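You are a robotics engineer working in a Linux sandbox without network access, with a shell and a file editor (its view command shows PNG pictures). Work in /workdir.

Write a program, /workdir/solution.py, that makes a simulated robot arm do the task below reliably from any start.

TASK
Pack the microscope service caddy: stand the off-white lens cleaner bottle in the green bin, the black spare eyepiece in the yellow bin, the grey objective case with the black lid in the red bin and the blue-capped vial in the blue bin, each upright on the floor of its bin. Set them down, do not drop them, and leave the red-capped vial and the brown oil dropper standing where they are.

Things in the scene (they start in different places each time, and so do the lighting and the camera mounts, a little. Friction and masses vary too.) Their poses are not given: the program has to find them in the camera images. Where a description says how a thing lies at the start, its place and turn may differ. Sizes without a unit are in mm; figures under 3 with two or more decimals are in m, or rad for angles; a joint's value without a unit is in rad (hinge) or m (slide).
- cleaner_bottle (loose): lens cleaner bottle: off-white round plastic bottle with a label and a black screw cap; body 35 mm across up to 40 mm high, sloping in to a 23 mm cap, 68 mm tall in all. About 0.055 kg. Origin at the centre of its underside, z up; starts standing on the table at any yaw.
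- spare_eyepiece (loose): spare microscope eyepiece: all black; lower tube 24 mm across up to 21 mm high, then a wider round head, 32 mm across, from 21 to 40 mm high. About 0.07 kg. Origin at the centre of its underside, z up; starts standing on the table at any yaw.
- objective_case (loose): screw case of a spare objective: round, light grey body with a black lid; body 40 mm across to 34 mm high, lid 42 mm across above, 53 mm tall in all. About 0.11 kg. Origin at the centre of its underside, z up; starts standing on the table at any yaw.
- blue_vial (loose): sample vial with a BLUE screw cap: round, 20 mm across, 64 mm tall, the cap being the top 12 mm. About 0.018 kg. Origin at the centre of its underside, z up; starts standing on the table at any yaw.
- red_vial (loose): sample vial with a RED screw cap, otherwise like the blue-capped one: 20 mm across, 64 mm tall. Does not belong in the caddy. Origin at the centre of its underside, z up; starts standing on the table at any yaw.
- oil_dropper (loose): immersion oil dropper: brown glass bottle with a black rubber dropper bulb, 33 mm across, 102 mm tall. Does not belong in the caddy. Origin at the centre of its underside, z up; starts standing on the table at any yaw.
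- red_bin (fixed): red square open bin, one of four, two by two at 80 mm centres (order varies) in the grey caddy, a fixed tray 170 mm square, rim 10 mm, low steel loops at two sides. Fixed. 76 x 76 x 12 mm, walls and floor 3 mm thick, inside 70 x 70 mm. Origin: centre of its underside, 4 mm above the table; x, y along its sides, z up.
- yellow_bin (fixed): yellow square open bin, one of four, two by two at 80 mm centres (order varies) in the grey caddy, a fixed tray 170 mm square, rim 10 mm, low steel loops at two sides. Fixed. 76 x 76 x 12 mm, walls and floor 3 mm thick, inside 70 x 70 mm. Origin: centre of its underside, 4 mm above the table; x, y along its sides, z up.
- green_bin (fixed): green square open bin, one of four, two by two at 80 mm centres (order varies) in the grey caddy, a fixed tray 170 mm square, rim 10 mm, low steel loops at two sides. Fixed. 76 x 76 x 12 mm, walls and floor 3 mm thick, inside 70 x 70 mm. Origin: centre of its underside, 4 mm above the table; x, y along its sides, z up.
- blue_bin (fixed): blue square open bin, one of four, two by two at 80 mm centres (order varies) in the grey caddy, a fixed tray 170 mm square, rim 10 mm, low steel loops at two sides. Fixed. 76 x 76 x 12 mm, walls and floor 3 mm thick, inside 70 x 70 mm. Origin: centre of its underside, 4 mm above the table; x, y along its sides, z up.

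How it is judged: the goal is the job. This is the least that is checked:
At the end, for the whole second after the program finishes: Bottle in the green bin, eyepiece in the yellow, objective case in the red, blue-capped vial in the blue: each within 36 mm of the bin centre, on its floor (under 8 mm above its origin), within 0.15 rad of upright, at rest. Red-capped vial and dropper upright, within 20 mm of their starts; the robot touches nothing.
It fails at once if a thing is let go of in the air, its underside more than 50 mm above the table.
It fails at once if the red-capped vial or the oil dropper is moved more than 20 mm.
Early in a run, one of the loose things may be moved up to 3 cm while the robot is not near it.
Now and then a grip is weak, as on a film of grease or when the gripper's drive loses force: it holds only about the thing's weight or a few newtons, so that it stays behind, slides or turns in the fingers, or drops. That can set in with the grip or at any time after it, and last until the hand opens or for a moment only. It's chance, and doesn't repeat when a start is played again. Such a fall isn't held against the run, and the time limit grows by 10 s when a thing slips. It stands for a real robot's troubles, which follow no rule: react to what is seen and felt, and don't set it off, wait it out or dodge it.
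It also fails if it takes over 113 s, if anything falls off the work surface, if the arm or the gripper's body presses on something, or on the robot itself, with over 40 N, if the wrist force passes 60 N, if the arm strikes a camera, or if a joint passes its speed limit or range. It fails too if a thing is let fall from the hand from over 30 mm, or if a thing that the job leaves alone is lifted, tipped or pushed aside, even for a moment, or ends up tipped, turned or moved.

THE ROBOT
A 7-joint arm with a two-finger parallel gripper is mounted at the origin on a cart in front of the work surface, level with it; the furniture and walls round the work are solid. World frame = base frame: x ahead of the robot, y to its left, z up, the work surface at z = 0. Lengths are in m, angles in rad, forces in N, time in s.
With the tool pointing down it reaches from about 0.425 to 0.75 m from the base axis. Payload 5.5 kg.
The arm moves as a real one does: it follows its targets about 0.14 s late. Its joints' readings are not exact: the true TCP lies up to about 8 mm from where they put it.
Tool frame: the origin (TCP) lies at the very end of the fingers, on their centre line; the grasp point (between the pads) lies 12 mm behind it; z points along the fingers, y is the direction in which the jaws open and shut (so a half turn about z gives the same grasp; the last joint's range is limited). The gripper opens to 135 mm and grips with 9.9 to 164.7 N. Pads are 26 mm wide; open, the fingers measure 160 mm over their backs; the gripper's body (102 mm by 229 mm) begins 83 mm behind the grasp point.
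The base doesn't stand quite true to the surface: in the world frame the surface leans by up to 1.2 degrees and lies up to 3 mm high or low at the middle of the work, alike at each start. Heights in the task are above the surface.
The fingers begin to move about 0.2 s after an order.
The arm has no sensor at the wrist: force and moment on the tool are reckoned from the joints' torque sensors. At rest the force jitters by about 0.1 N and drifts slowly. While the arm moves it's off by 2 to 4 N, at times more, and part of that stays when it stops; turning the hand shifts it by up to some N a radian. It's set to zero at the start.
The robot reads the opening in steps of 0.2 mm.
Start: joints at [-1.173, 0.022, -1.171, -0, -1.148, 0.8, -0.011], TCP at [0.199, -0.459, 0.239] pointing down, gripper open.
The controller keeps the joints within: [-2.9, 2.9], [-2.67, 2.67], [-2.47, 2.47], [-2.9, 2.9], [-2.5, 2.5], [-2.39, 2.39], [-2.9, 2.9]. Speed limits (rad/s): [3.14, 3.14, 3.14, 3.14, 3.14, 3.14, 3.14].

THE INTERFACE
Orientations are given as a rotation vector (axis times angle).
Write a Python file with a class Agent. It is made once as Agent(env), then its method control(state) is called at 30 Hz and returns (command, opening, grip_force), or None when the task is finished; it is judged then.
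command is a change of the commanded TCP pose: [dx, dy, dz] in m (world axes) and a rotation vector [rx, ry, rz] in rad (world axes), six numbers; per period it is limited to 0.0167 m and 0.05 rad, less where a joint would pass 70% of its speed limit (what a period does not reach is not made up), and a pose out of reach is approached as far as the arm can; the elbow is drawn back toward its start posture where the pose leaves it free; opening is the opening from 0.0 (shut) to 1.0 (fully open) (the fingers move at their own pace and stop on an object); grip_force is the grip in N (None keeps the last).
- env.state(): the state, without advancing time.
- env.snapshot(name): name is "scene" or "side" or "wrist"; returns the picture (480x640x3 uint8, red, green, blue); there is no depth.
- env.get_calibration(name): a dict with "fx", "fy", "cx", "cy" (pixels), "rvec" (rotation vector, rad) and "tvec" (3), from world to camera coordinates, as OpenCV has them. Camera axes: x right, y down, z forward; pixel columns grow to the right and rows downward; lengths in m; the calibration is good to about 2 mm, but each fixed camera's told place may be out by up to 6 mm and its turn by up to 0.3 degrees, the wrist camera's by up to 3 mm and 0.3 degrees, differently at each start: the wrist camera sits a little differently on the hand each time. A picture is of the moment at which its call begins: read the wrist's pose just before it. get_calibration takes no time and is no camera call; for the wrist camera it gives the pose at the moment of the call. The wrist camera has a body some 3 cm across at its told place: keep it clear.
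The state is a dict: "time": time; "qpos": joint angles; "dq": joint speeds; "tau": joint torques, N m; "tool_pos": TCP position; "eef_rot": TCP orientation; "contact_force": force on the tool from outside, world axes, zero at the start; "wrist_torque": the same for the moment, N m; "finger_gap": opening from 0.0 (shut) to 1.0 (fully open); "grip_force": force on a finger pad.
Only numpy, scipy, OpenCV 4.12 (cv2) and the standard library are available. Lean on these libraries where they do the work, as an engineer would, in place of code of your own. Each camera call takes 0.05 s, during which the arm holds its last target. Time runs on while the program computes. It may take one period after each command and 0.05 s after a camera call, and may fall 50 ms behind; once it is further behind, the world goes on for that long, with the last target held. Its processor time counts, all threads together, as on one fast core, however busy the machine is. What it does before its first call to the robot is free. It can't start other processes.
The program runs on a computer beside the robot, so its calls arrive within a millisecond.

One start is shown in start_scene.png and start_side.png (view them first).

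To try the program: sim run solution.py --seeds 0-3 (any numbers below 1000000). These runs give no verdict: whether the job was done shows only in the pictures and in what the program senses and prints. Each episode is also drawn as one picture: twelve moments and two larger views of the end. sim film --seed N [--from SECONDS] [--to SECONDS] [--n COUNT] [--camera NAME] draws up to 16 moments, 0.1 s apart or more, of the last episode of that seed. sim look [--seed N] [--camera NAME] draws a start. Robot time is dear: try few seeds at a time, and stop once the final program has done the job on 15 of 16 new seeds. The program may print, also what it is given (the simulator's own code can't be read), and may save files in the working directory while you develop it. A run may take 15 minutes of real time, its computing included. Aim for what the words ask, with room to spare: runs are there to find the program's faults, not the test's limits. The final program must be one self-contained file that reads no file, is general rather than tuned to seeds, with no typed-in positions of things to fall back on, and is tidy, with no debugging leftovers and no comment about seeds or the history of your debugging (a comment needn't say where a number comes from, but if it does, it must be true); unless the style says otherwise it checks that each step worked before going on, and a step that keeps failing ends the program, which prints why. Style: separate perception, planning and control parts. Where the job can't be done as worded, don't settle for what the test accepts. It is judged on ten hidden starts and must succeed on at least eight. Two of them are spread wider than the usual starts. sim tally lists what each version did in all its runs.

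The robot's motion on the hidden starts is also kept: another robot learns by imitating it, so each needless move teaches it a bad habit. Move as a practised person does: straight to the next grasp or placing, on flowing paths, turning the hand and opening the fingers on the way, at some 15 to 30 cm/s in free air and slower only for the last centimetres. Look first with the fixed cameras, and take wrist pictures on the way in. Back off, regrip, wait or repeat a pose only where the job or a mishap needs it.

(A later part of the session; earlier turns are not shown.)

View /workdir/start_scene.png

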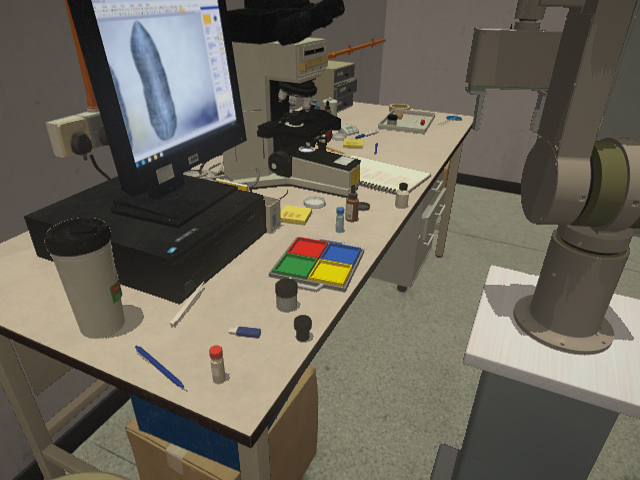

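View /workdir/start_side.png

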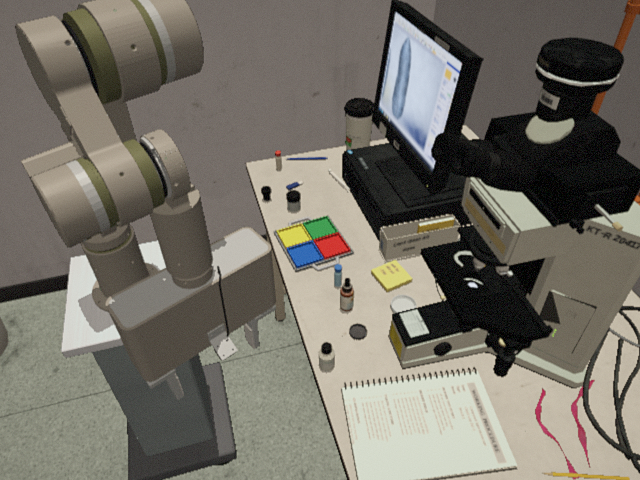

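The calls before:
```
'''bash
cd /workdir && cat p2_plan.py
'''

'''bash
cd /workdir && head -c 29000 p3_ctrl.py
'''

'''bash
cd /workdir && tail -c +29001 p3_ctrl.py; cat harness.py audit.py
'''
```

```text
# ======================================================================================
# Planning
# ======================================================================================

# A hand pose is (x, y, z, yaw, lean, gap). At lean 0 the fingers point down, and the wrist camera
# is on the side opposite to the yaw heading; a positive lean tips the hand toward that heading.
YAW, LEAN, GAP = 3, 4, 5
RISE = np.eye(6)[2]
POSE_METRIC = np.array([1, 1, 1, 0.2, 0.35, 0.0])   # metres of travel that one unit is worth
FULL_GAP, FINGER_THICKNESS = 0.135, 0.014
FINGER_ROOM = 0.024      # how much wider than a thing the fingers open
CARRY_HEIGHT = 0.027     # of a carried thing's underside; low, so that a slip does no harm
PAD_HALF_WIDTH, PINCH_DEPTH = 0.013, 0.012
HALF_TURN_UP = np.pi / 4   # a lying thing is taken at this lean and stood up at the opposite one
WRIST_LENGTH, WRIST_RADII = 0.40, (0.43, 0.72)   # the wrist's distance from the TCP, and from the base
HAND_BOXES = np.array([  # in the tool frame; the first is a finger, for a gap of zero
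    ((-0.0145, 0.0, -0.095), (0.0145, FINGER_THICKNESS, 0.0)),
    ((-0.068, -0.115, -0.240), (0.051, 0.115, -0.095)),   # gripper body
    ((0.050, -0.037, -0.212), (0.108, 0.037, -0.177)),    # wrist camera
    ((-0.050, -0.050, -0.420), (0.050, 0.050, -0.240)),   # last link of the arm
])


def tool_axes(poses):
    """The tool's rotation matrix for one pose, or for each of many."""
    return Rotation.from_euler("ZY", poses[..., YAW:GAP]).as_matrix() * [-1, 1, -1]


def hand_solids(position, axes, gap):
    """The corners, in the world, of the parts of the hand that block a camera's view."""
    finger = box_corners(*HAND_BOXES[0]) + [0, gap / 2, 0]
    carriage = box_corners((-0.031, 0.0, -0.110), (0.031, 0.060, -0.094)) + [0, gap / 2, 0]
    body = box_corners((-0.068, -0.115, -0.180), (0.031, 0.115, -0.106))
    parts = (finger, finger * [1, -1, 1], carriage, carriage * [1, -1, 1], body)
    return [corners @ axes.T + position for corners in parts]


def furniture_points():
    """Points on the furniture's faces next to the work."""
    points = []
    for low, high in FURNITURE:
        high = np.minimum(high, [low[0] + 0.12, 9, 9])
        ticks = [np.linspace(a, b, int((b - a) / 0.03) + 2) for a, b in zip(low, high)]
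        box = np.array(list(itertools.product(*ticks)))
        points.append(box[(np.isclose(box, low) | np.isclose(box, high) & [False, True, True]).any(axis=1)])
    return np.vstack(points)


def caddy_points(caddy):
    """Points on the bins' rims, and on a frame round the tray that takes in its loops."""
    def frame(half):
        ticks = square(1, 1 / round(half / 0.012))
        return half * ticks[np.abs(ticks).max(axis=1) > 0.999]

    rims = np.vstack([frame(0.036) + quadrant for quadrant in QUADRANTS])
    loops = frame(0.105)
    return caddy.points(np.vstack([rims, loops[np.abs(loops).min(axis=1) < 0.04]]), BIN_RIM)


def thing_points(sighting):
    """Points all over a thing, some 12 mm apart."""
    points = [sighting.centre[None] + sighting.axis * sighting.kind.height / 2]
    for band, length in zip(outline(sighting), np.diff([0] + [b[0] for b in sighting.kind.bands])):
        lower, upper = np.split(band, 2)
        points += [lower + share * (upper - lower) for share in np.linspace(0, 1, length // 20 + 2)]
    return np.vstack(points)


FURNITURE_POINTS = furniture_points()


class Obstacles:
    """Points to keep clear of, each with the margin wanted round it."""

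    def __init__(self, caddy, things, close_to=(), stale=()):
        """The fingers may pass closely round the kinds `close_to`; the `stale` may have been moved."""
        groups = [(FURNITURE_POINTS, 0.015), (caddy_points(caddy), 0.007)]
        for thing in things:
            margin = 0.006 if thing.kind in close_to else 0.014 if thing.kind.bin else 0.018
            groups.append((thing_points(thing), margin))
            if thing.kind in stale:
                groups.append((outline(thing, grow=0.03)[-1], margin))
        self.points = np.vstack([points for points, _ in groups]).astype(np.float32)
        self.margins = np.concatenate([np.full(len(points), margin, np.float32) for points, margin in groups])

    def clearance(self, poses, held=None):
        """Room beyond the margins at each pose, negative too if a lean takes the wrist out of reach.

        `held` is the thing in the hand, in the tool frame.
        """
        reach = 0.16 + 0.45 * np.sin(np.abs(poses[:, LEAN]).max())
        near = ((self.points[:, :2] > poses[:, :2].min(axis=0) - reach)
                & (self.points[:, :2] < poses[:, :2].max(axis=0) + reach)).all(axis=1)
        offsets = self.points[near] - poses[:, None, :3].astype(np.float32)
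        which, point = np.nonzero(offsets[..., 0] ** 2 + offsets[..., 1] ** 2 < reach ** 2)
        axes = tool_axes(poses)
        local = (offsets @ axes.astype(np.float32))[which, point]
        x, y, z = local.T
        distance = np.full(len(local), np.inf)
        for index, (low, high) in enumerate(HAND_BOXES):
            across = y if index else np.abs(y) - poses[which, GAP] / 2
            excess = [np.maximum(np.maximum(a - v, v - b), 0) for v, a, b in zip((x, across, z), low, high)]
            distance = np.minimum(distance, excess[0] ** 2 + excess[1] ** 2 + excess[2] ** 2)
        distance = np.sqrt(distance)
        if held is not None:
            relative = local - held.centre
            along = relative @ held.axis
            radial = np.sqrt(np.maximum(np.einsum("ij,ij->i", relative, relative) - along ** 2, 0))
            distance = np.minimum(distance, np.hypot(np.maximum(radial - held.kind.radius, 0),
                                                     np.maximum(np.abs(along) - held.kind.height / 2, 0)))
        tip = np.linalg.norm(poses[:, :2], axis=1)
        wrist = np.linalg.norm(poses[:, :2] - WRIST_LENGTH * axes[:, :2, 2], axis=1)
        room = 0.02 - np.maximum(np.minimum(tip, WRIST_RADII[0]) - wrist,
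                                 wrist - np.maximum(tip, WRIST_RADII[1])).clip(min=0)
        np.minimum.at(room, which, distance - self.margins[near][point])
        return room


def choose_pose(options, costs, obstacles, held=None):
    """The cheapest of some poses, with lack of room at and above each counted in; and its room."""
    options = np.array(options)
    raised = options[None] + np.array([0, 0.025])[:, None, None] * RISE
    room = obstacles.clearance(raised.reshape(-1, 6), held).reshape(2, -1).min(axis=0)
    best = np.argmin(costs + 8 * np.maximum(0.008 - room, 0) + 40 * np.maximum(-room, 0))
    return options[best], room[best]


def yaw_options(xy, current):
    """Hand turns within the last joint's range at a place, and what each costs."""
    facing = np.arctan2(xy[1], xy[0])
    yaws = current + np.radians(np.arange(-180, 180, 10))
    yaws = yaws[np.abs(yaws - facing) < np.radians(115)]
    return yaws, 0.06 * np.abs(yaws - current) + 0.04 * (yaws - facing / 2) ** 2


def open_gap(kind):
    return 2 * kind.radius + FINGER_ROOM


def grasp_lying(thing, lean, flipped=False, shift=0.0):
    """The pose that takes a lying thing across its axis, heading toward its cap unless `flipped`."""
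    kind = thing.kind
    facing = np.arctan2(thing.centre[1], thing.centre[0])
    yaw = np.arctan2(thing.axis[1], thing.axis[0]) + np.pi * flipped
    pose = np.array([0, 0, 0, (yaw - facing + np.pi) % (2 * np.pi) - np.pi + facing, lean, open_gap(kind)])
    lowest_edge = (thing.centre + thing.axis * (kind.grip_height + PINCH_DEPTH + shift - kind.height / 2)
                   - UP * min(kind.radius - 0.004, 0.010))
    pose[:3] = lowest_edge + np.sign(lean) * PAD_HALF_WIDTH * tool_axes(pose)[:, 0]
    return pose


def within_turn(pose):
    return abs(pose[YAW] - np.arctan2(pose[1], pose[0])) < np.radians(145)


def plan_grasp(thing, to_stand_up, current_yaw, obstacles):
    """A grasp on a thing, and the room that it leaves; it is higher or narrower if the room is needed."""
    kind = thing.kind
    if thing.upright:
        yaws, costs = yaw_options(thing.centre, current_yaw)
        tip = thing.centre + UP * (kind.grip_height - kind.height / 2)
        options = np.array([np.r_[tip, yaw, 0, open_gap(kind)] for yaw in yaws])
        alternative = 0.006 * RISE
    else:
        ways = ([(HALF_TURN_UP, False, 0.0)] if to_stand_up
                else list(itertools.product((0, -0.4, 0.4), (False, True), (0.0, -0.012))))
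        options = np.array([grasp_lying(thing, *way) for way in ways])
        costs = np.array([0.4 * abs(lean) + 0.1 * flipped - 5 * shift + (0 if within_turn(pose) else 9)
                          for (lean, flipped, shift), pose in zip(ways, options)])
        alternative = np.array([0, 0, min(kind.radius - 0.009, 0.006), 0, 0, -0.010])
    pose, room = choose_pose(np.vstack([options, options + alternative]), np.r_[costs, costs + 0.06], obstacles)
    return pose, room if within_turn(pose) else -1.0


def pose_to_rest(held, spot, yaw, lean):
    """The hand pose that brings a held thing to rest on a spot, with the fingers as they will open."""
    pose = np.array([0, 0, 0, yaw, lean, open_gap(held.kind)])
    axes = tool_axes(pose)
    pose[:3] = spot + UP * replace(held, axis=axes @ held.axis).half_height - axes @ held.centre
    return pose


def lean_to_stand(held, tolerance=0.0):
    """The least lean of the hand at which a held thing is upright within a tolerance."""
    lean = np.arctan2(held.axis[0], -held.axis[2])
    return np.clip(lean - np.clip(lean, -tolerance, tolerance), -HALF_TURN_UP, HALF_TURN_UP)


def plan_placing(held, spot, lean, current_yaw, obstacles):
    """A pose that rests a held thing on a spot, and the room that it leaves."""
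    yaws, costs = yaw_options(spot, current_yaw)
    return choose_pose([pose_to_rest(held, spot, yaw, lean) for yaw in yaws], costs, obstacles, held)


def free_spots(caddy, clutter, near):
    """Places well inside the bare parts of the bench and within reach, the nearest first."""
    bare = (clutter == 0) & ~caddy.covers(BENCH, border=0.005).reshape(BENCH_SIZE)
    depth = ndimage.distance_transform_edt(bare, BENCH_STEP)
    usable = np.zeros(BENCH_SIZE, bool)
    usable[::4, ::4] = depth[::4, ::4] > 0.032
    spots = BENCH[usable.ravel()]
    spots = spots[(spots[:, 0] > 0.435) & (spots[:, 0] < 0.61) & (np.abs(spots[:, 1]) < 0.39)]
    return on_surface(spots[np.argsort(np.linalg.norm(spots - near[:2], axis=1))])


def plan_rest(held, spots, lean, current_yaw, obstacles):
    """A pose that rests a held thing on the first of some spots that has room."""
    for spot in spots:
        pose, room = plan_placing(held, spot, lean, current_yaw, obstacles)
        if room > -0.003:
            return pose
    raise StepFailed(f"there is no room to set down the {held.kind.name}")


def plan_relaying(held, spots, lean, obstacles):
    """A pose that lays a lying thing down again, where and how the leaning hand can take it."""
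    flipped = held.axis[0] > 0   # the cap points away from the hand's heading
    angles = np.radians([side * angle for angle in (90, 75, 105, 60, 120) for side in (1, -1)])
    for spot in spots:
        centre = spot + UP * held.kind.radius
        leaning = np.array([grasp_lying(Sighting(held.kind, centre, heading(a)), HALF_TURN_UP) for a in angles])
        laying = np.array([pose_to_rest(held, spot, a - np.sign(a) * np.pi * flipped, lean) for a in angles])
        room = np.minimum(obstacles.clearance(leaning) - 0.004, obstacles.clearance(laying, held))
        for pose in laying[room > 0]:
            if within_turn(pose):
                return pose
    raise StepFailed(f"there is no room to stand the {held.kind.name} up")


def path_lengths(poses):
    return np.r_[0, np.cumsum(np.linalg.norm(np.diff(poses, axis=0) * POSE_METRIC, axis=1))]


def resample(poses, lengths, at):
    return np.stack([np.interp(at, lengths, column) for column in poses.T], axis=-1)


def round_corners(corners, radius):
    """A smooth, evenly sampled path along a polyline, with the same ends."""
    lengths = path_lengths(corners)
    count = int(lengths[-1] / 0.004) + 3
    poses = resample(corners, lengths, np.linspace(0, lengths[-1], count))
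    padded = np.pad(poses, ((count - 1, count - 1), (0, 0)), mode="reflect", reflect_type="odd")
    return ndimage.gaussian_filter1d(padded, min(radius / 0.004, count / 5), axis=0)[count - 1:2 * count - 1]


def shortfall(path, obstacles, held):
    """How far a path cuts into the margins, beyond what its two ends make unavoidable."""
    poses = path[np.linspace(0, len(path) - 1, len(path) // 3 + 2).astype(int)]
    room = obstacles.clearance(poses, held)
    allowed = np.zeros(len(poses))
    for end in (0, -1):
        beside = np.linalg.norm(poses[:, :2] - poses[end, :2], axis=1) < 0.03
        allowed[beside] = np.minimum(allowed[beside], room[end] - 0.001)
    return max((allowed - room).max(), 0.0)


def arcs(start, goal, rise, drop):
    """Yield polylines that leave upward by `rise` and arrive from `drop` above, with their bows.

    They run straight, bow sideways or go over things; a leaning hand may straighten for its turn.
    """
    low_start, low_goal = start[2] + rise, goal[2] + drop
    direction = goal[:2] - start[:2]
    sideways = unit(np.array([-direction[1], direction[0]]))
    bows = [(0.3, 0.7, 0.0)] + [(*shares, side * bow) for shares in ((0.3, 0.7), (0.15, 0.4), (0.6, 0.85))
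                                for bow in (0.02, 0.04, 0.065, 0.09) for side in (-1, 1)
                                if bow < 0.45 * np.linalg.norm(direction)]
    humps = [(slice(first, last), min(low_start, low_goal) + up) for first in (1, 2) for last in (4, 5)
             for up in (0.015, 0.03, 0.045, 0.06, 0.08, 0.10, 0.125)]
    for first, second, bow in bows:
        shares = np.array([0, 0, first, second, 1, 1])
        low = start + shares[:, None] * (goal - start)
        low[2:4, :2] += bow * sideways
        low[1:5, 2] = low_start + shares[1:5] * (low_goal - low_start)
        if bow and not (low[2:4, 0].min() > 0.425 and low[2:4, 0].max() < 0.64):
            continue
        variants = [low]
        if max(abs(start[LEAN]), abs(goal[LEAN])) > 0.1:
            variants.append(low.copy())
            variants[1][2:4, YAW:GAP] = (start[YAW], 0), (goal[YAW], 0)
        for corners in variants:
            yield corners, bow
            for part, top in humps if abs(bow) < 0.03 else ():
                humped = corners.copy()
                humped[part, 2] = np.maximum(humped[part, 2], top)
                yield humped, bow


def plan_path(start, goal, rise, drop, obstacles, held=None):
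    """The shortest clear arc, and how far it cuts into the margins. A carried thing is kept low."""
    height_cost, radius = (2.0, 0.011) if held else (0.0, 0.018)
    candidates = [(path_lengths(corners)[-1] + height_cost * corners[:, 2].max() + 0.3 * abs(bow), corners)
                  for corners, bow in arcs(start, goal, rise, drop)]
    best_cost, best = np.inf, None
    for cost, corners in sorted(candidates, key=lambda candidate: candidate[0]):
        if cost >= best_cost:
            break
        path = round_corners(corners, radius)
        lacking = shortfall(path, obstacles, held)
        cost += 60 * max(lacking - 0.002, 0)
        if cost < best_cost:
            best_cost, best = cost, (path, lacking)
    return best


def plan_order(hand_xy, things, caddy, pending):
    """The order of packing with the least empty travel and the fewest things in the way."""
    def in_the_way(start, end, kind, others):
        direction = end - start
        cost = 0.0
        for other, xy in others.items():
            share = np.clip((xy - start) @ direction / max(direction @ direction, 1e-9), 0, 1)
            overlap = kind.radius + other.radius + 0.025 - np.linalg.norm(start + share * direction - xy)
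            cost = max(cost, min(5 * overlap, 4 * other.height))
        return cost

    bins = {kind: caddy.floor(kind.bin)[:2] for kind in pending}

    def cost(order):
        places = {kind: sighting.centre[:2] for kind, sighting in things.items()}
        total, at = 0.0, hand_xy
        for kind in order:
            start = places.pop(kind)
            total += np.linalg.norm(start - at) + in_the_way(start, bins[kind], kind, places)
            at = places[kind] = bins[kind]
        return total

    return min(itertools.permutations(pending), key=cost)
```

```text
# ======================================================================================
# Control
# ======================================================================================

PERIOD = 1 / 30
CAMERA_PERIODS = 1.5                 # for which a camera call holds the target
LONG_STEP = 1 + CAMERA_PERIODS / 2   # taken before and after a picture, to keep the speed even
CRUISE, CREEP = 0.26, 0.016          # m/s
ACCELERATION, TURN_ACCELERATION = 0.8, 0.7
GRIP_FORCE = 14.0
EMPTY_GAP = 0.008                    # fingers closer than this hold nothing
FIXED_CAMERAS = ("scene", "side")
HOVER = 0.004                        # above the expected touch, where the creeping begins
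MAX_MISHAPS = 6                      # with any one thing


class Motion:
    """Progress along a path at a speed that suits its bends and ends."""

    def __init__(self, path, speed=0.0, gentle_start=0.0, landing_rate=4.0):
        self.path, self.lengths = path.copy(), path_lengths(path)
        self.travelled, self.speed = 0.0, speed
        steps = np.maximum(np.diff(self.lengths), 1e-6)
        tangents = np.diff(path, axis=0) * POSE_METRIC / steps[:, None]
        bend = np.r_[0, np.linalg.norm(np.diff(tangents, axis=0), axis=1) / steps[1:], 0]
        limits = np.minimum(CRUISE, np.sqrt(TURN_ACCELERATION / np.maximum(bend, 1e-3)))
        limits = np.minimum(limits, 0.03 + landing_rate * (self.lengths[-1] - self.lengths))
        limits[self.lengths < gentle_start] = 0.07
        for i in range(len(limits) - 2, -1, -1):
            limits[i] = min(limits[i], np.sqrt(limits[i + 1] ** 2 + 2 * ACCELERATION * steps[i]))
        self.limits = limits
        self.turn_rates = np.linalg.norm(np.diff(path[:, YAW:GAP], axis=0), axis=1) / steps

    @property
    def remaining(self):
        return self.lengths[-1] - self.travelled

    @property
    def goal(self):
        return self.path[-1]

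    def ahead(self):
        return self.path[min(np.searchsorted(self.lengths, self.travelled), len(self.path) - 2):]

    def advance(self, periods=1.0):
        """The next pose; `periods` above 1 makes up for time in which the target is held."""
        limit = np.interp(self.travelled, self.lengths, self.limits)
        self.speed = min(self.speed + ACCELERATION * PERIOD, limit)
        turning = np.interp(self.travelled, self.lengths[1:], self.turn_rates)
        stride = min(self.speed * PERIOD * periods, 0.046 / max(turning, 1e-6))
        self.travelled = min(self.travelled + stride, self.lengths[-1])
        return resample(self.path, self.lengths, self.travelled)

    def shift_goal(self, offset):
        """Bend the rest of the path smoothly to an end pose that differs a little."""
        share = np.clip((self.lengths - self.travelled) / np.clip(0.6 * self.remaining, 1e-3, 0.08), 0, 1)
        self.path += (share ** 2 * (3 - 2 * share))[:, None] * offset


class Arm:
    """Turns hand poses into commands, and keeps what the robot senses."""

    def __init__(self, env):
        self.env = env
        self.state = env.state()
        axes = self.axes
        self.pose = np.r_[self.position, np.arctan2(-axes[1, 0], -axes[0, 0]), 0, self.gap]
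        self.commanded_axes = axes
        self.gripping = False
        self.forces = []

    @property
    def position(self):
        return np.array(self.state["tool_pos"])

    @property
    def axes(self):
        return Rotation.from_rotvec(self.state["eef_rot"]).as_matrix()

    @property
    def gap(self):
        return self.state["finger_gap"] * FULL_GAP

    @property
    def grip_is_weak(self):
        return self.state["grip_force"] < 0.7 * GRIP_FORCE

    def sense(self, state):
        self.state = state
        self.forces = self.forces[-9:] + [np.array(state["contact_force"])]

    def push_back(self):
        """The force that has newly come to act on the hand; its slow drift is left out."""
        return self.forces[-1] - np.median(self.forces[:-3] or self.forces, axis=0)

    def command(self, pose=None):
        pose = self.pose if pose is None else pose
        axes = tool_axes(pose)
        change = np.r_[pose[:3] - self.pose[:3], Rotation.from_matrix(axes @ self.commanded_axes.T).as_rotvec()]
        self.pose, self.commanded_axes = pose.copy(), axes
        return change, 0.0 if self.gripping else min(pose[GAP] / FULL_GAP, 1.0), GRIP_FORCE

    def wait(self, limit, until=lambda: False):
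        for _ in range(round(limit / PERIOD)):
            if until():
                return
            yield self.command()

    def follow(self, motion):
        while motion.remaining > 0:
            yield self.command(motion.advance())

    def move_by(self, offset):
        goal = self.pose + np.r_[offset, 0, 0, 0]
        yield from self.follow(Motion(round_corners(np.array([self.pose, goal]), 0.01)))

    def open(self, gap):
        """Open the fingers, and return as soon as they have let go."""
        loose = min(self.gap + 0.004, gap - 0.002)
        self.gripping, self.pose[GAP] = False, gap
        yield from self.wait(1.0, lambda: self.gap > loose)
        if self.gap <= loose:
            raise StepFailed("the fingers do not open")
        self.forces = self.forces[-1:]   # the end of the contact is not a push

    def yield_to_contact(self):
        """Bring the target, which runs ahead of the arm, back to where the arm is."""
        return self.command(np.r_[self.position, self.pose[YAW:]])

    def creep_down(self, lowest):
        """Go down slowly until something is felt, or the TCP is at the `lowest` height."""
        while self.push_back()[2] < 4 and self.position[2] > lowest and self.pose[2] > lowest - 0.012:
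            yield self.command(self.pose - CREEP * PERIOD * RISE)
        DBG('touch %.4f cmd %.4f'%(self.position[2]-lowest,self.pose[2]-lowest),self.push_back().round(1))
        yield self.command(self.pose + (self.position[2] - self.pose[2]) * RISE)

    def settle(self):
        """Wait for the arm to arrive; make up for any part of the commands that it has cut short."""
        goal = self.pose.copy()
        for _ in range(3):
            yield from self.wait(0.6, lambda: np.linalg.norm(self.position - goal[:3]) < 0.002)
            turn = Rotation.from_matrix(self.axes @ self.commanded_axes.T).magnitude()
            if np.linalg.norm(self.position - goal[:3]) < 0.004 and turn < 0.04:
                return
            DBG('settle',(self.position-goal[:3]).round(4),turn)
            start, start_axes = self.position, self.axes
            turn = Rotation.from_matrix(tool_axes(goal) @ start_axes.T).as_rotvec()
            for _ in range(15):
                _, opening, force = self.command()
                yield np.r_[goal[:3] - start, turn] / 15, opening, force
        raise StepFailed("the arm cannot reach its pose")

    def picture(self, camera):
        """A view through one camera, with the hand blanked out."""
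        self.state = self.env.state()
        calibration = self.env.get_calibration(camera)
        solids = hand_solids(self.position, self.axes, self.gap)
        return View(self.env.snapshot(camera), calibration, solids, close_up=camera == "wrist")

    def sees(self, point):
        """Whether the wrist camera has a clear view of a point past the hand."""
        return Camera(self.env.get_calibration("wrist")).sees(point, hand_solids(self.position, self.axes, self.gap))

    def to_tool(self, sighting):
        return replace(sighting, centre=(sighting.centre - self.position) @ self.axes, axis=sighting.axis @ self.axes)

    def to_world(self, held):
        return replace(held, centre=self.position + self.axes @ held.centre, axis=self.axes @ held.axis)


class Mishap(Exception):
    """A step with one thing did not work, and may be tried again."""

    def __init__(self, kind, what):
        super().__init__(f"{kind.name}: {what}")
        self.kind = kind


class Agent:
    """The task's sequence: look, then fetch and set down each thing, checking every step."""

    def __init__(self, env):
        self.arm = Arm(env)
        self.caddy = None
        self.clutter = None    # a map of the flat oddments on the bench
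        self.things = {}       # what stands or lies on the bench or in the bins, by kind
        self.from_afar = set(KINDS)   # the kinds that only the fixed cameras have seen
        self.held = None       # the thing in the hand, in the tool frame
        self.gripped_at = None  # where it was taken from
        self.astride = None    # the kind of thing that the open fingers were last round
        self.unchecked = None  # the kind of thing that was let go of and has not been seen since
        self.steps = self.run()

    def control(self, state):
        self.arm.sense(state)
        return next(self.steps, None)

    def report(self, text):
        print(f"{self.arm.state['time']:6.2f} s  {text}")

    def run(self):
        try:
            yield from self.work()
            self.report("all four things stand in their bins")
        except StepFailed as failure:
            self.report(f"stopping: {failure}")

    def work(self):
        self.survey()
        troubled = [kind for kind, thing in self.things.items() if thing.quality < 0.1]
        mishaps = dict.fromkeys(KINDS, 0)
        while True:
            try:
                while troubled:
                    yield from self.recover(troubled.pop())
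                kind = self.next_kind()
                if kind is None:
                    yield from self.withdraw()
                    return
                yield from self.pack(kind) if self.things[kind].upright else self.stand_up(kind)
            except Mishap as mishap:
                self.report(str(mishap))
                troubled.append(mishap.kind)
                mishaps[mishap.kind] += 1
                if mishaps[mishap.kind] > MAX_MISHAPS:
                    raise StepFailed(f"too many mishaps with the {mishap.kind.name}") from None

    def next_kind(self):
        pending = [kind for kind in KINDS if kind.bin and not self.is_packed(kind)]
        urgent = [kind for kind in pending if kind is self.astride or not self.things[kind].upright]
        if urgent or not pending:
            return urgent[0] if urgent else None
        return plan_order(self.arm.pose[:2], self.things, self.caddy, pending)[0]

    def is_packed(self, kind):
        thing = self.things[kind]
        return (kind.bin is not None and thing.upright
                and np.linalg.norm((thing.centre - self.caddy.floor(kind.bin))[:2]) < 0.033 - kind.radius)

    # ---- looking ----

    def survey(self):
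        views = [self.arm.picture(camera) for camera in FIXED_CAMERAS]
        self.caddy = find_caddy(views)
        if self.caddy.quality < 0.3:
            raise StepFailed("the caddy is not to be seen")
        for view in views:
            align(view, self.caddy)
        self.things = find_standing(views, KINDS)
        self.clutter = find_clutter(views, self.caddy)
        DBG('survey',self.caddy.centre.round(3),round(self.caddy.yaw,2),{k.name[:6]:(s.centre[:2].round(3),round(s.quality,2)) for k,s in self.things.items()})

    def follow(self, view, without=None):
        """Bring the things up to date from a wrist view; returns the seen and the missing."""
        known = [s for k, s in self.things.items() if k is not without and not (k in CAMOUFLAGED and self.is_packed(k))]
        seen, missing = follow_things(view, known, self.clutter)
        self.things.update(seen)
        self.from_afar -= set(seen)
        return seen, missing

    def update(self, view):
        """Bring the things and the caddy up to date from a wrist view; returns the seen and the missing."""
        seen, missing = self.follow(view)
        DBG('seen',{k.name[:6]:(s.centre[:2].round(4),round(s.quality,2)) for k,s in seen.items()},'MISSING '+str([k.name for k in missing]) if missing else '')
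        if np.linalg.norm(view.position[:2] - self.caddy.centre) < 0.2:
            caddy = refine_caddy(view, self.caddy)
            DBG('caddy',(caddy.centre-self.caddy.centre).round(4),round(caddy.yaw-self.caddy.yaw,3),round(caddy.quality,2))
            if caddy.quality > 0.35:
                correction, self.caddy = np.r_[caddy.centre - self.caddy.centre, 0], caddy
                for kind in self.from_afar:   # these share the fixed cameras' error
                    self.things[kind] = replace(self.things[kind], centre=self.things[kind].centre + correction)
        return seen, missing

    def check_released(self):
        """See that the thing just let go of rests as it was put."""
        kind, self.unchecked = self.unchecked, None
        view = self.arm.picture("wrist")
        fit = (refine_in_bin if self.is_packed(kind) else refine)(view, self.things[kind], 0.009)
        DBG('released',kind.name,round(fit.quality,2),(fit.centre-self.things[kind].centre).round(4))
        if fit.quality < 0.35:
            raise Mishap(kind, "not where it was let go of")
        self.things[kind] = fit

    def check_hold(self, view):
        """See whether the held thing has moved in the fingers, and blank it out of the view."""
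        arm = self.arm
        pinch = arm.position - PINCH_DEPTH * arm.axes[:, 2]
        fit, slide, swing = track_held(view, arm.to_world(self.held), pinch, arm.axes[:, 1])
        DBG('hold %.4f %.2f q%.2f/%.2f'%(slide,swing,fit.quality,self.held.quality))
        hide_thing(view, fit)
        moved = abs(slide) > 0.0055 or abs(swing) > 0.15
        if moved and fit.quality > 0.3:
            self.held = arm.to_tool(fit)
            return False
        return fit.quality > 0.4 * self.held.quality

    # ---- moving ----

    def obstacles(self, close_to=(), stale=(), without=None):
        return Obstacles(self.caddy, [s for s in self.things.values() if s.kind is not without], close_to, stale)

    def height_over(self, kind, pose):
        """How far up the open fingers must be from a pose round a thing, to be clear of it."""
        thing = self.things.get(kind)
        if thing is None or np.linalg.norm((thing.centre - pose[:3])[:2]) > 0.035:
            return 0.0
        lowest_edge = pose[2] - PAD_HALF_WIDTH * abs(np.sin(pose[LEAN]))
        return max(thing.centre[2] + thing.half_height + 0.014 - lowest_edge, 0.0)

    def route(self, goal, rise, drop, obstacles):
        path, lacking = plan_path(self.arm.pose, goal, rise, drop, obstacles, self.held)
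        DBG('route',goal.round(3),'top %.3f len %.3f lack %.4f'%(path[:,2].max(),path_lengths(path)[-1],lacking))
        if lacking > 0.012:
            raise StepFailed("there is no clear way for the hand")
        return path

    def step(self, motion, kind, periods=1.0):
        """The next command along a path, unless the hand has struck something."""
        if min(np.linalg.norm(self.arm.push_back()), np.linalg.norm(self.arm.forces[-1])) > 15:
            yield self.arm.yield_to_contact()
            raise Mishap(kind, "the hand has met with something")
        yield self.arm.command(motion.advance(periods))

    def withdraw(self):
        """Lift the hand off the last thing, and see that the packed ones are still in place."""
        yield from self.arm.move_by(UP * (self.height_over(self.astride, self.arm.pose) + 0.02))
        if self.unchecked:
            self.check_released()
        yield from self.arm.wait(0.2)
        _, missing = self.update(self.arm.picture("wrist"))
        for kind in KINDS:
            if kind.bin and (kind in missing or not self.is_packed(kind)):
                raise Mishap(kind, "no longer in place")

    # ---- taking hold ----

    def plan_reach(self, kind, to_stand_up, yaw, speed=0.0):
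        """The way to a grasp, and the length of its last, straight descent."""
        pose, thing = self.arm.pose, self.things[kind]
        goal, room = plan_grasp(thing, to_stand_up, yaw, self.obstacles(without=kind))
        DBG('grasp room',round(room,4))
        if room < -0.012:
            raise StepFailed(f"there is no room for the fingers round the {kind.name}")
        if not thing.upright:
            goal[2] += HOVER
        rise, drop = self.height_over(self.astride, pose), self.height_over(kind, goal) + 0.008
        if kind is self.astride and rise > 0 and (thing.upright or abs(goal[YAW] - pose[YAW]) < 0.2):
            rise = drop = 0.0 if abs(goal[LEAN] - pose[LEAN]) < 0.1 else 0.012
        stale = [k for k, s in self.things.items() if not self.is_packed(k)
                 and min(np.linalg.norm(s.centre[:2] - end[:2]) for end in (pose, goal)) > 0.11]
        path = self.route(goal, rise, drop, self.obstacles((kind, self.astride), stale))
        return Motion(path, speed), rise, drop

    def aim(self, motion, kind, trust_glimpse):
        """Steer a reach by a wrist picture. Returns whether the thing was seen and the way is still good."""
        before, view = self.things[kind], self.arm.picture("wrist")
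        seen = kind in self.update(view)[0]
        if not seen and trust_glimpse:   # it may be half behind a finger
            glimpse = refine(view, before, 0.036)
            if glimpse.quality > 0.1:
                self.things[kind] = glimpse
        offset = self.things[kind].centre - before.centre
        motion.shift_goal(np.r_[offset, np.cross(before.axis, self.things[kind].axis)[2], 0, 0])
        obstacles = self.obstacles((kind, self.astride))
        return seen, (np.linalg.norm(offset) < max(0.006, 0.25 * motion.remaining)
                      and obstacles.clearance(motion.goal[None])[0] > -0.006
                      and shortfall(motion.ahead(), obstacles, None) < 0.005)

    def reach(self, kind, to_stand_up=False):
        """Bring the open fingers round a thing, aiming by wrist pictures taken on the way in."""
        arm = self.arm
        motion, rise, drop = self.plan_reach(kind, to_stand_up, arm.pose[YAW])
        round_it_already = drop < 0.015
        confirmed = round_it_already or not self.things[kind].upright   # a lying thing has just been sought out
        next_look = -np.inf if round_it_already else 0.19               # distance before the descent
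        stops = 0
        while motion.remaining > 0:
            to_descent = motion.remaining - drop
            must_stop = not confirmed and to_descent < 0                # never go down on a thing unseen
            look_due = (-0.015 < to_descent < next_look and arm.sees(self.things[kind].cap)
                        or 0 < to_descent < next_look - 0.09)
            if self.unchecked and (motion.travelled > rise - 0.004 or must_stop):
                yield from self.step(motion, kind, LONG_STEP)
                self.check_released()
            elif not self.unchecked and (look_due or must_stop):
                if must_stop:
                    stops, motion.speed = stops + 1, 0.0
                    if stops > 2:
                        raise Mishap(kind, "not seen on the way in")
                    yield from arm.settle()
                else:
                    yield from self.step(motion, kind, LONG_STEP)
                seen, way_is_good = self.aim(motion, kind, trust_glimpse=must_stop)
                confirmed, next_look = confirmed or seen, to_descent - 0.07
                if not way_is_good:
                    motion, _, drop = self.plan_reach(kind, to_stand_up, motion.goal[YAW], motion.speed)
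            else:
                yield from self.step(motion, kind)
                continue
            yield from self.step(motion, kind, LONG_STEP)
        self.astride = kind
        if not self.things[kind].upright:
            yield from self.close_in_on_lying(kind)
        elif np.linalg.norm((self.arm.position - self.arm.pose[:3])[:2]) > 0.006:
            yield from self.arm.settle()

    def close_in_on_lying(self, kind):
        """Centre the jaws on a lying thing, which may have rolled, and feel for the bench."""
        arm = self.arm
        yield from arm.settle()
        fit = refine(arm.picture("wrist"), self.things[kind], 0.012)
        DBG('close in',round(fit.quality,2),(fit.centre-self.things[kind].centre).round(4))
        if fit.quality < 0.3:
            raise Mishap(kind, "it is not between the fingers")
        self.things[kind], jaw_axis = fit, arm.axes[:, 1]
        aside = (fit.centre - arm.position) @ jaw_axis
        if abs(aside) > 0.005:
            yield from arm.move_by(aside * jaw_axis)
        yield from arm.creep_down(arm.pose[2] - HOVER)
        yield arm.command(arm.pose + 0.001 * RISE)   # so that the fingertips do not drag

    def grip(self, kind):
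        arm = self.arm
        arm.gripping = True
        yield from arm.wait(0.8, lambda: arm.gap < 2 * kind.radius + 0.004 and not arm.grip_is_weak)
        yield arm.command()
        DBG('grip gap %.4f f %.1f'%(arm.gap,arm.state['grip_force']),(arm.position-arm.pose[:3]).round(4))
        if abs(arm.gap - 2 * kind.radius) > 0.004 or arm.grip_is_weak:
            raise Mishap(kind, f"poor grip: {1000 * arm.gap:.0f} mm, {arm.state['grip_force']:.1f} N")
        thing = self.things.pop(kind)
        self.from_afar.discard(kind)
        self.gripped_at = thing.centre
        if not thing.upright:   # the jaws have turned it square
            thing = replace(thing, axis=unit(thing.axis - (thing.axis @ arm.axes[:, 1]) * arm.axes[:, 1]))
        self.held = arm.to_tool(locate_gripped(arm.picture("wrist"), thing, arm.axes))
        DBG('held',self.held.centre.round(4),self.held.axis.round(2),round(self.held.quality,2))

    # ---- carrying and setting down ----

    def plan_carry(self, goal, speed=0.0, lift=True, landing_rate=4.0):
        """The way to just above a goal for the closed hand, with the thing's underside kept low."""
        arm = self.arm
        arm.pose[GAP] = arm.gap
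        goal = np.r_[goal[:3] + HOVER * UP, goal[YAW:GAP], arm.gap]

        def to_carry_height(pose):
            axes = tool_axes(pose)
            centre = pose[:3] + axes @ self.held.centre
            below = replace(self.held, axis=axes @ self.held.axis).half_height
            if abs(goal[LEAN] - arm.pose[LEAN]) > 0.3:   # it will swing round
                below = self.held.kind.height / 2
            return max(surface_height(centre) + CARRY_HEIGHT + below - centre[2], 0.0)

        rise, drop = (to_carry_height(pose) if lift else 0.0 for pose in (arm.pose, goal))
        path = self.route(goal, rise, drop, self.obstacles())
        return Motion(path, speed, 0.0 if speed else 0.6 * rise, landing_rate)

    def carry(self, goal):
        """Carry the held thing to a goal, watching the grip, the things on the way and the caddy."""
        arm, kind = self.arm, self.held.kind
        motion, gap = self.plan_carry(goal), arm.gap
        to_bin = self.caddy.covers(goal)
        next_look = arm.state["time"] + 0.42
        while motion.remaining > 0:
            landing = motion.remaining < 0.015
            if landing and arm.push_back()[2] > 6:
                break
            if arm.gap < gap - 0.003 or (arm.grip_is_weak and not landing):
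                raise Mishap(kind, f"the grip is failing: {1000 * arm.gap:.0f} mm, {arm.state['grip_force']:.1f} N")
            looking = arm.state["time"] > next_look and not landing
            if looking:
                next_look = arm.state["time"] + 0.35
                yield from self.step(motion, kind, LONG_STEP)
                view, bin_before = arm.picture("wrist"), self.caddy.floor(kind.bin)
                if not self.check_hold(view):
                    raise Mishap(kind, "it has slipped in the fingers")
                self.update(view)
                if to_bin:
                    motion.shift_goal(np.r_[self.caddy.floor(kind.bin) - bin_before, 0, 0, 0])
                if motion.remaining > 0.05 and shortfall(motion.ahead(), self.obstacles(), self.held) > 0.007:
                    motion = self.plan_carry(motion.goal - HOVER * RISE, motion.speed)
            yield from self.step(motion, kind, LONG_STEP if looking else 1.0)
        if motion.goal[LEAN]:
            yield from arm.settle()
        yield from arm.creep_down(motion.goal[2] - HOVER - 0.006)

    def release(self):
        arm, thing = self.arm, self.arm.to_world(self.held)
        thing = replace(thing, axis=UP if thing.upright else unit(thing.axis * [1, 1, 0]))
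        self.things[thing.kind] = replace(thing, centre=self.caddy.ground(thing.centre) + UP * thing.half_height)
        self.held, self.astride, self.unchecked = None, thing.kind, thing.kind
        yield from arm.open(open_gap(thing.kind))

    def pack(self, kind):
        yield from self.reach(kind)
        yield from self.grip(kind)
        goal, _ = plan_placing(self.held, self.caddy.floor(kind.bin), 0.0, self.arm.pose[YAW], self.obstacles())
        yield from self.carry(goal)
        yield from self.release()

    # ---- mishaps ----

    def recover(self, kind):
        """Get the hand empty and the thing's place known again."""
        arm = self.arm
        if self.held is not None:
            yield from self.put_aside()
        if arm.gripping and kind in self.things and self.astride is kind:
            self.unchecked = kind if arm.gap > EMPTY_GAP else None
            yield from arm.open(open_gap(kind))
        if self.unchecked is kind:
            yield from arm.wait(0.2)
            self.check_released()
        else:
            yield from self.look_for(kind)

    def plan_put_aside(self):
        """The way to the nearest clear spot for the held thing, or to its bin if that is about as near."""
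        arm, held = self.arm, self.held
        here = arm.pose[:3] + tool_axes(arm.pose) @ held.centre
        spots, lean = list(free_spots(self.caddy, self.clutter, here)), arm.pose[LEAN]
        if np.linalg.norm((here - self.gripped_at)[:2]) < 0.015:
            spots.insert(0, self.caddy.ground(self.gripped_at))
        if arm.to_world(held).upright:
            lean = lean_to_stand(held, 0.1)
            floor = self.caddy.floor(held.kind.bin)
            if not spots or np.linalg.norm((floor - here)[:2]) < np.linalg.norm((spots[0] - here)[:2]) + 0.06:
                spots.insert(0, floor)
        goal = plan_rest(held, spots, lean, arm.pose[YAW], self.obstacles())
        return self.plan_carry(goal, lift=np.linalg.norm((goal - arm.pose)[:2]) > 0.025, landing_rate=2.5)

    def put_aside(self):
        """Set a slipping thing down; each time it slides to a narrower part, stop and look again."""
        arm, kind = self.arm, self.held.kind
        while arm.gap > EMPTY_GAP:
            gap = arm.gap
            self.check_hold(arm.picture("wrist"))
            motion = self.plan_put_aside()
            while motion.remaining > 0 and arm.gap > gap - 0.002 and arm.push_back()[2] < 6:
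                yield arm.command(motion.advance())
            if arm.gap > gap - 0.002:
                yield from arm.creep_down(motion.goal[2] - HOVER - 0.008)
                yield from self.release()
                return
            yield arm.yield_to_contact()
            yield from arm.wait(0.2)
        self.report(f"{kind.name}: it has dropped")
        self.things[kind], self.held, self.astride = arm.to_world(self.held), None, None

    def look_for(self, kind):
        """Look down on a thing's last known place, and search the whole bench with all cameras."""
        arm = self.arm
        last = self.things[kind].centre
        yaw = np.clip(arm.pose[YAW], -0.7, 0.7)
        beyond = last + 0.05 * heading(yaw)   # puts the place in front of the fingers in the picture
        goal = np.r_[np.clip(beyond[:2], (0.45, -0.26), (0.60, 0.36)), 0.14, yaw, 0, open_gap(kind)]
        rise = max(0.09 - arm.pose[2], 0.0)
        arm.pose[GAP] = arm.gap
        yield from arm.follow(Motion(self.route(goal, rise, 0.0, self.obstacles(without=kind))))
        arm.gripping, self.astride, self.unchecked = False, None, None
        yield from arm.wait(0.5)
        for attempt in range(3):
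            views = [arm.picture(camera) for camera in ("wrist",) + FIXED_CAMERAS]
            self.follow(views[0], without=kind)
            for view in views[1:]:
                align(view, self.caddy)
            for view, other in itertools.product(views, self.things.values()):
                if other.kind is not kind:
                    hide_thing(view, other, 0.003)
            found = find_lost(views, kind, self.caddy, self.clutter)
            DBG('found',found.centre.round(4),found.axis.round(2),round(found.quality,2))
            if found.quality > 0.25:
                self.things[kind] = found
                return
            if attempt < 2:   # the hand may be hiding it
                goal[1] += -0.15 * np.sign(goal[1]) if attempt == 0 else -0.2 * np.sign(last[1])
                yield from arm.follow(Motion(self.route(goal, 0.0, 0.0, self.obstacles(without=kind))))
                yield from arm.wait(0.3)
        raise StepFailed(f"the {kind.name} is nowhere to be seen")

    def stand_up(self, kind):
```

```text
       """Take a lying thing with the hand leaning one way, and stand it with the hand leaning the other."""
        arm = self.arm
        if plan_grasp(self.things[kind], True, arm.pose[YAW], self.obstacles(without=kind))[1] < 0:
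            yield from self.reach(kind)
            yield from self.grip(kind)
            spots = free_spots(self.caddy, self.clutter, arm.position)
            yield from self.carry(plan_relaying(self.held, spots, arm.pose[LEAN], self.obstacles()))
            yield from self.release()
            yield from self.recover(kind)
        yield from self.reach(kind, to_stand_up=True)
        yield from self.grip(kind)
        spots = free_spots(self.caddy, self.clutter, arm.position)
        yield from self.carry(plan_rest(self.held, spots, lean_to_stand(self.held), arm.pose[YAW], self.obstacles()))
        yield from self.release()
        yield from self.recover(kind)

import pickle, hashlib, os
_A=Agent; _L={'pics':[],'log':[],'dbg':[],'known':[],'aud':[]}; _cur=[None,None]
def DBG(*a):
    _L['dbg'].append('%6.2f '%_cur[0].state['time']+' '.join(str(x) for x in a).replace('array','').replace('np.float64',''))
class _Env:
    def __init__(s,e): s.e=e
    def state(s): s.st=s.e.state(); return s.st
    def get_calibration(s,n): s.c=s.e.get_calibration(n); return s.c
    def snapshot(s,n):
        im=s.e.snapshot(n); _L['pics'].append((n,s.st,im,s.c)); a=_cur[1]; _L['known'].append({k.name:(t.centre,t.axis) for k,t in a.things.items()}); return im
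class Agent(_A):
    def __init__(s,env):
        for v in _L.values(): v.clear()
        super().__init__(_Env(env)); _cur[:]=s.arm,s
    def report(s,t): DBG('REPORT',t); super().report(t)
    def control(s,st):
        try: r=super().control(st)
        except Exception:
            import traceback; traceback.print_exc(); print(traceback.format_exc()); r=None
        _L['log'].append((st,s.arm.pose.copy())); _L['aud'].append(({k.name:(t.centre,t.axis) for k,t in s.things.items()},s.held and (s.held.kind.name,s.held.centre,s.held.axis),s.caddy and (s.caddy.centre,s.caddy.yaw,s.caddy.colours)))
        if r is None or (np.linalg.norm(st['contact_force'])>45 and not getattr(s,'d',0)):
            s.d=1
            k=hashlib.md5(_L['pics'][0][2].tobytes()).hexdigest()[:6]; pickle.dump({**_L,'pics':_L['pics'][:2]+_L['pics'][2:][-62:],'known':_L['known'][:2]+_L['known'][2:][-62:]},open(f'runs/{k}.pkl','wb')); print('log',k)
            open(f'runs/{k}.txt','w').write('\n'.join(_L['dbg'])+'\n')
        return r
exec(open('tw.py').read().split('if __name__')[0]); KN={k.name:k for k in KINDS}; import re,sys
for k in dict.fromkeys(re.findall(r'log (\w+)',open('out.txt').read())):
    L=pickle.load(open(f'runs/{k}.pkl','rb')); end=L['aud'][-1]; cad=Caddy(*end[2]); res={}
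    for (st,cmd),(th,held,_) in zip(L['log'],L['aud']):
        R=Rotation.from_rotvec(st['eef_rot']).as_matrix()*[-1,1,-1]; e=Rotation.from_matrix(R).as_euler('ZYX')
        p=np.r_[st['tool_pos'],e[0],e[1],st['finger_gap']*.135][None]; h=held and Sighting(KN[held[0]],*held[1:])
        G={'keep':np.vstack([thing_points(Sighting(KN[n],*end[0][n])) for n in ('red vial','oil dropper')]),'furn':FURNITURE_POINTS,'caddy':caddy_points(cad)}
        o=[thing_points(Sighting(KN[n],*v)) for n,v in th.items() if KN[n].bin and np.linalg.norm((v[0]-p[0,:3])[:2])>.012]
        if o: G['job']=np.vstack(o)
        for n,P in G.items():
            ob=Obstacles.__new__(Obstacles); ob.points=P.astype('f4'); ob.margins=np.full(len(P),.03,'f4'); c=ob.clearance(p,h)[0]+.03
            if c<res.get(n,(9,))[0]: res[n]=(c,st['time'])
    print(k,' '.join('%s %.0fmm@%.1f'%(n,1000*c,t) for n,(c,t) in res.items()),'| off',[round(1000*np.linalg.norm((end[0][x.name][0]-cad.floor(x.bin))[:2])) for x in KINDS[:4] if x.name in end[0]],'| minq',min(re.findall(r'\), \((-?[\d.]+)\)\)',L['dbg'][0]),key=float),'lack',max(re.findall(r'lack ([\d.]+)','\n'.join(L['dbg']))),'routes',sum('route' in d for d in L['dbg']))
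```

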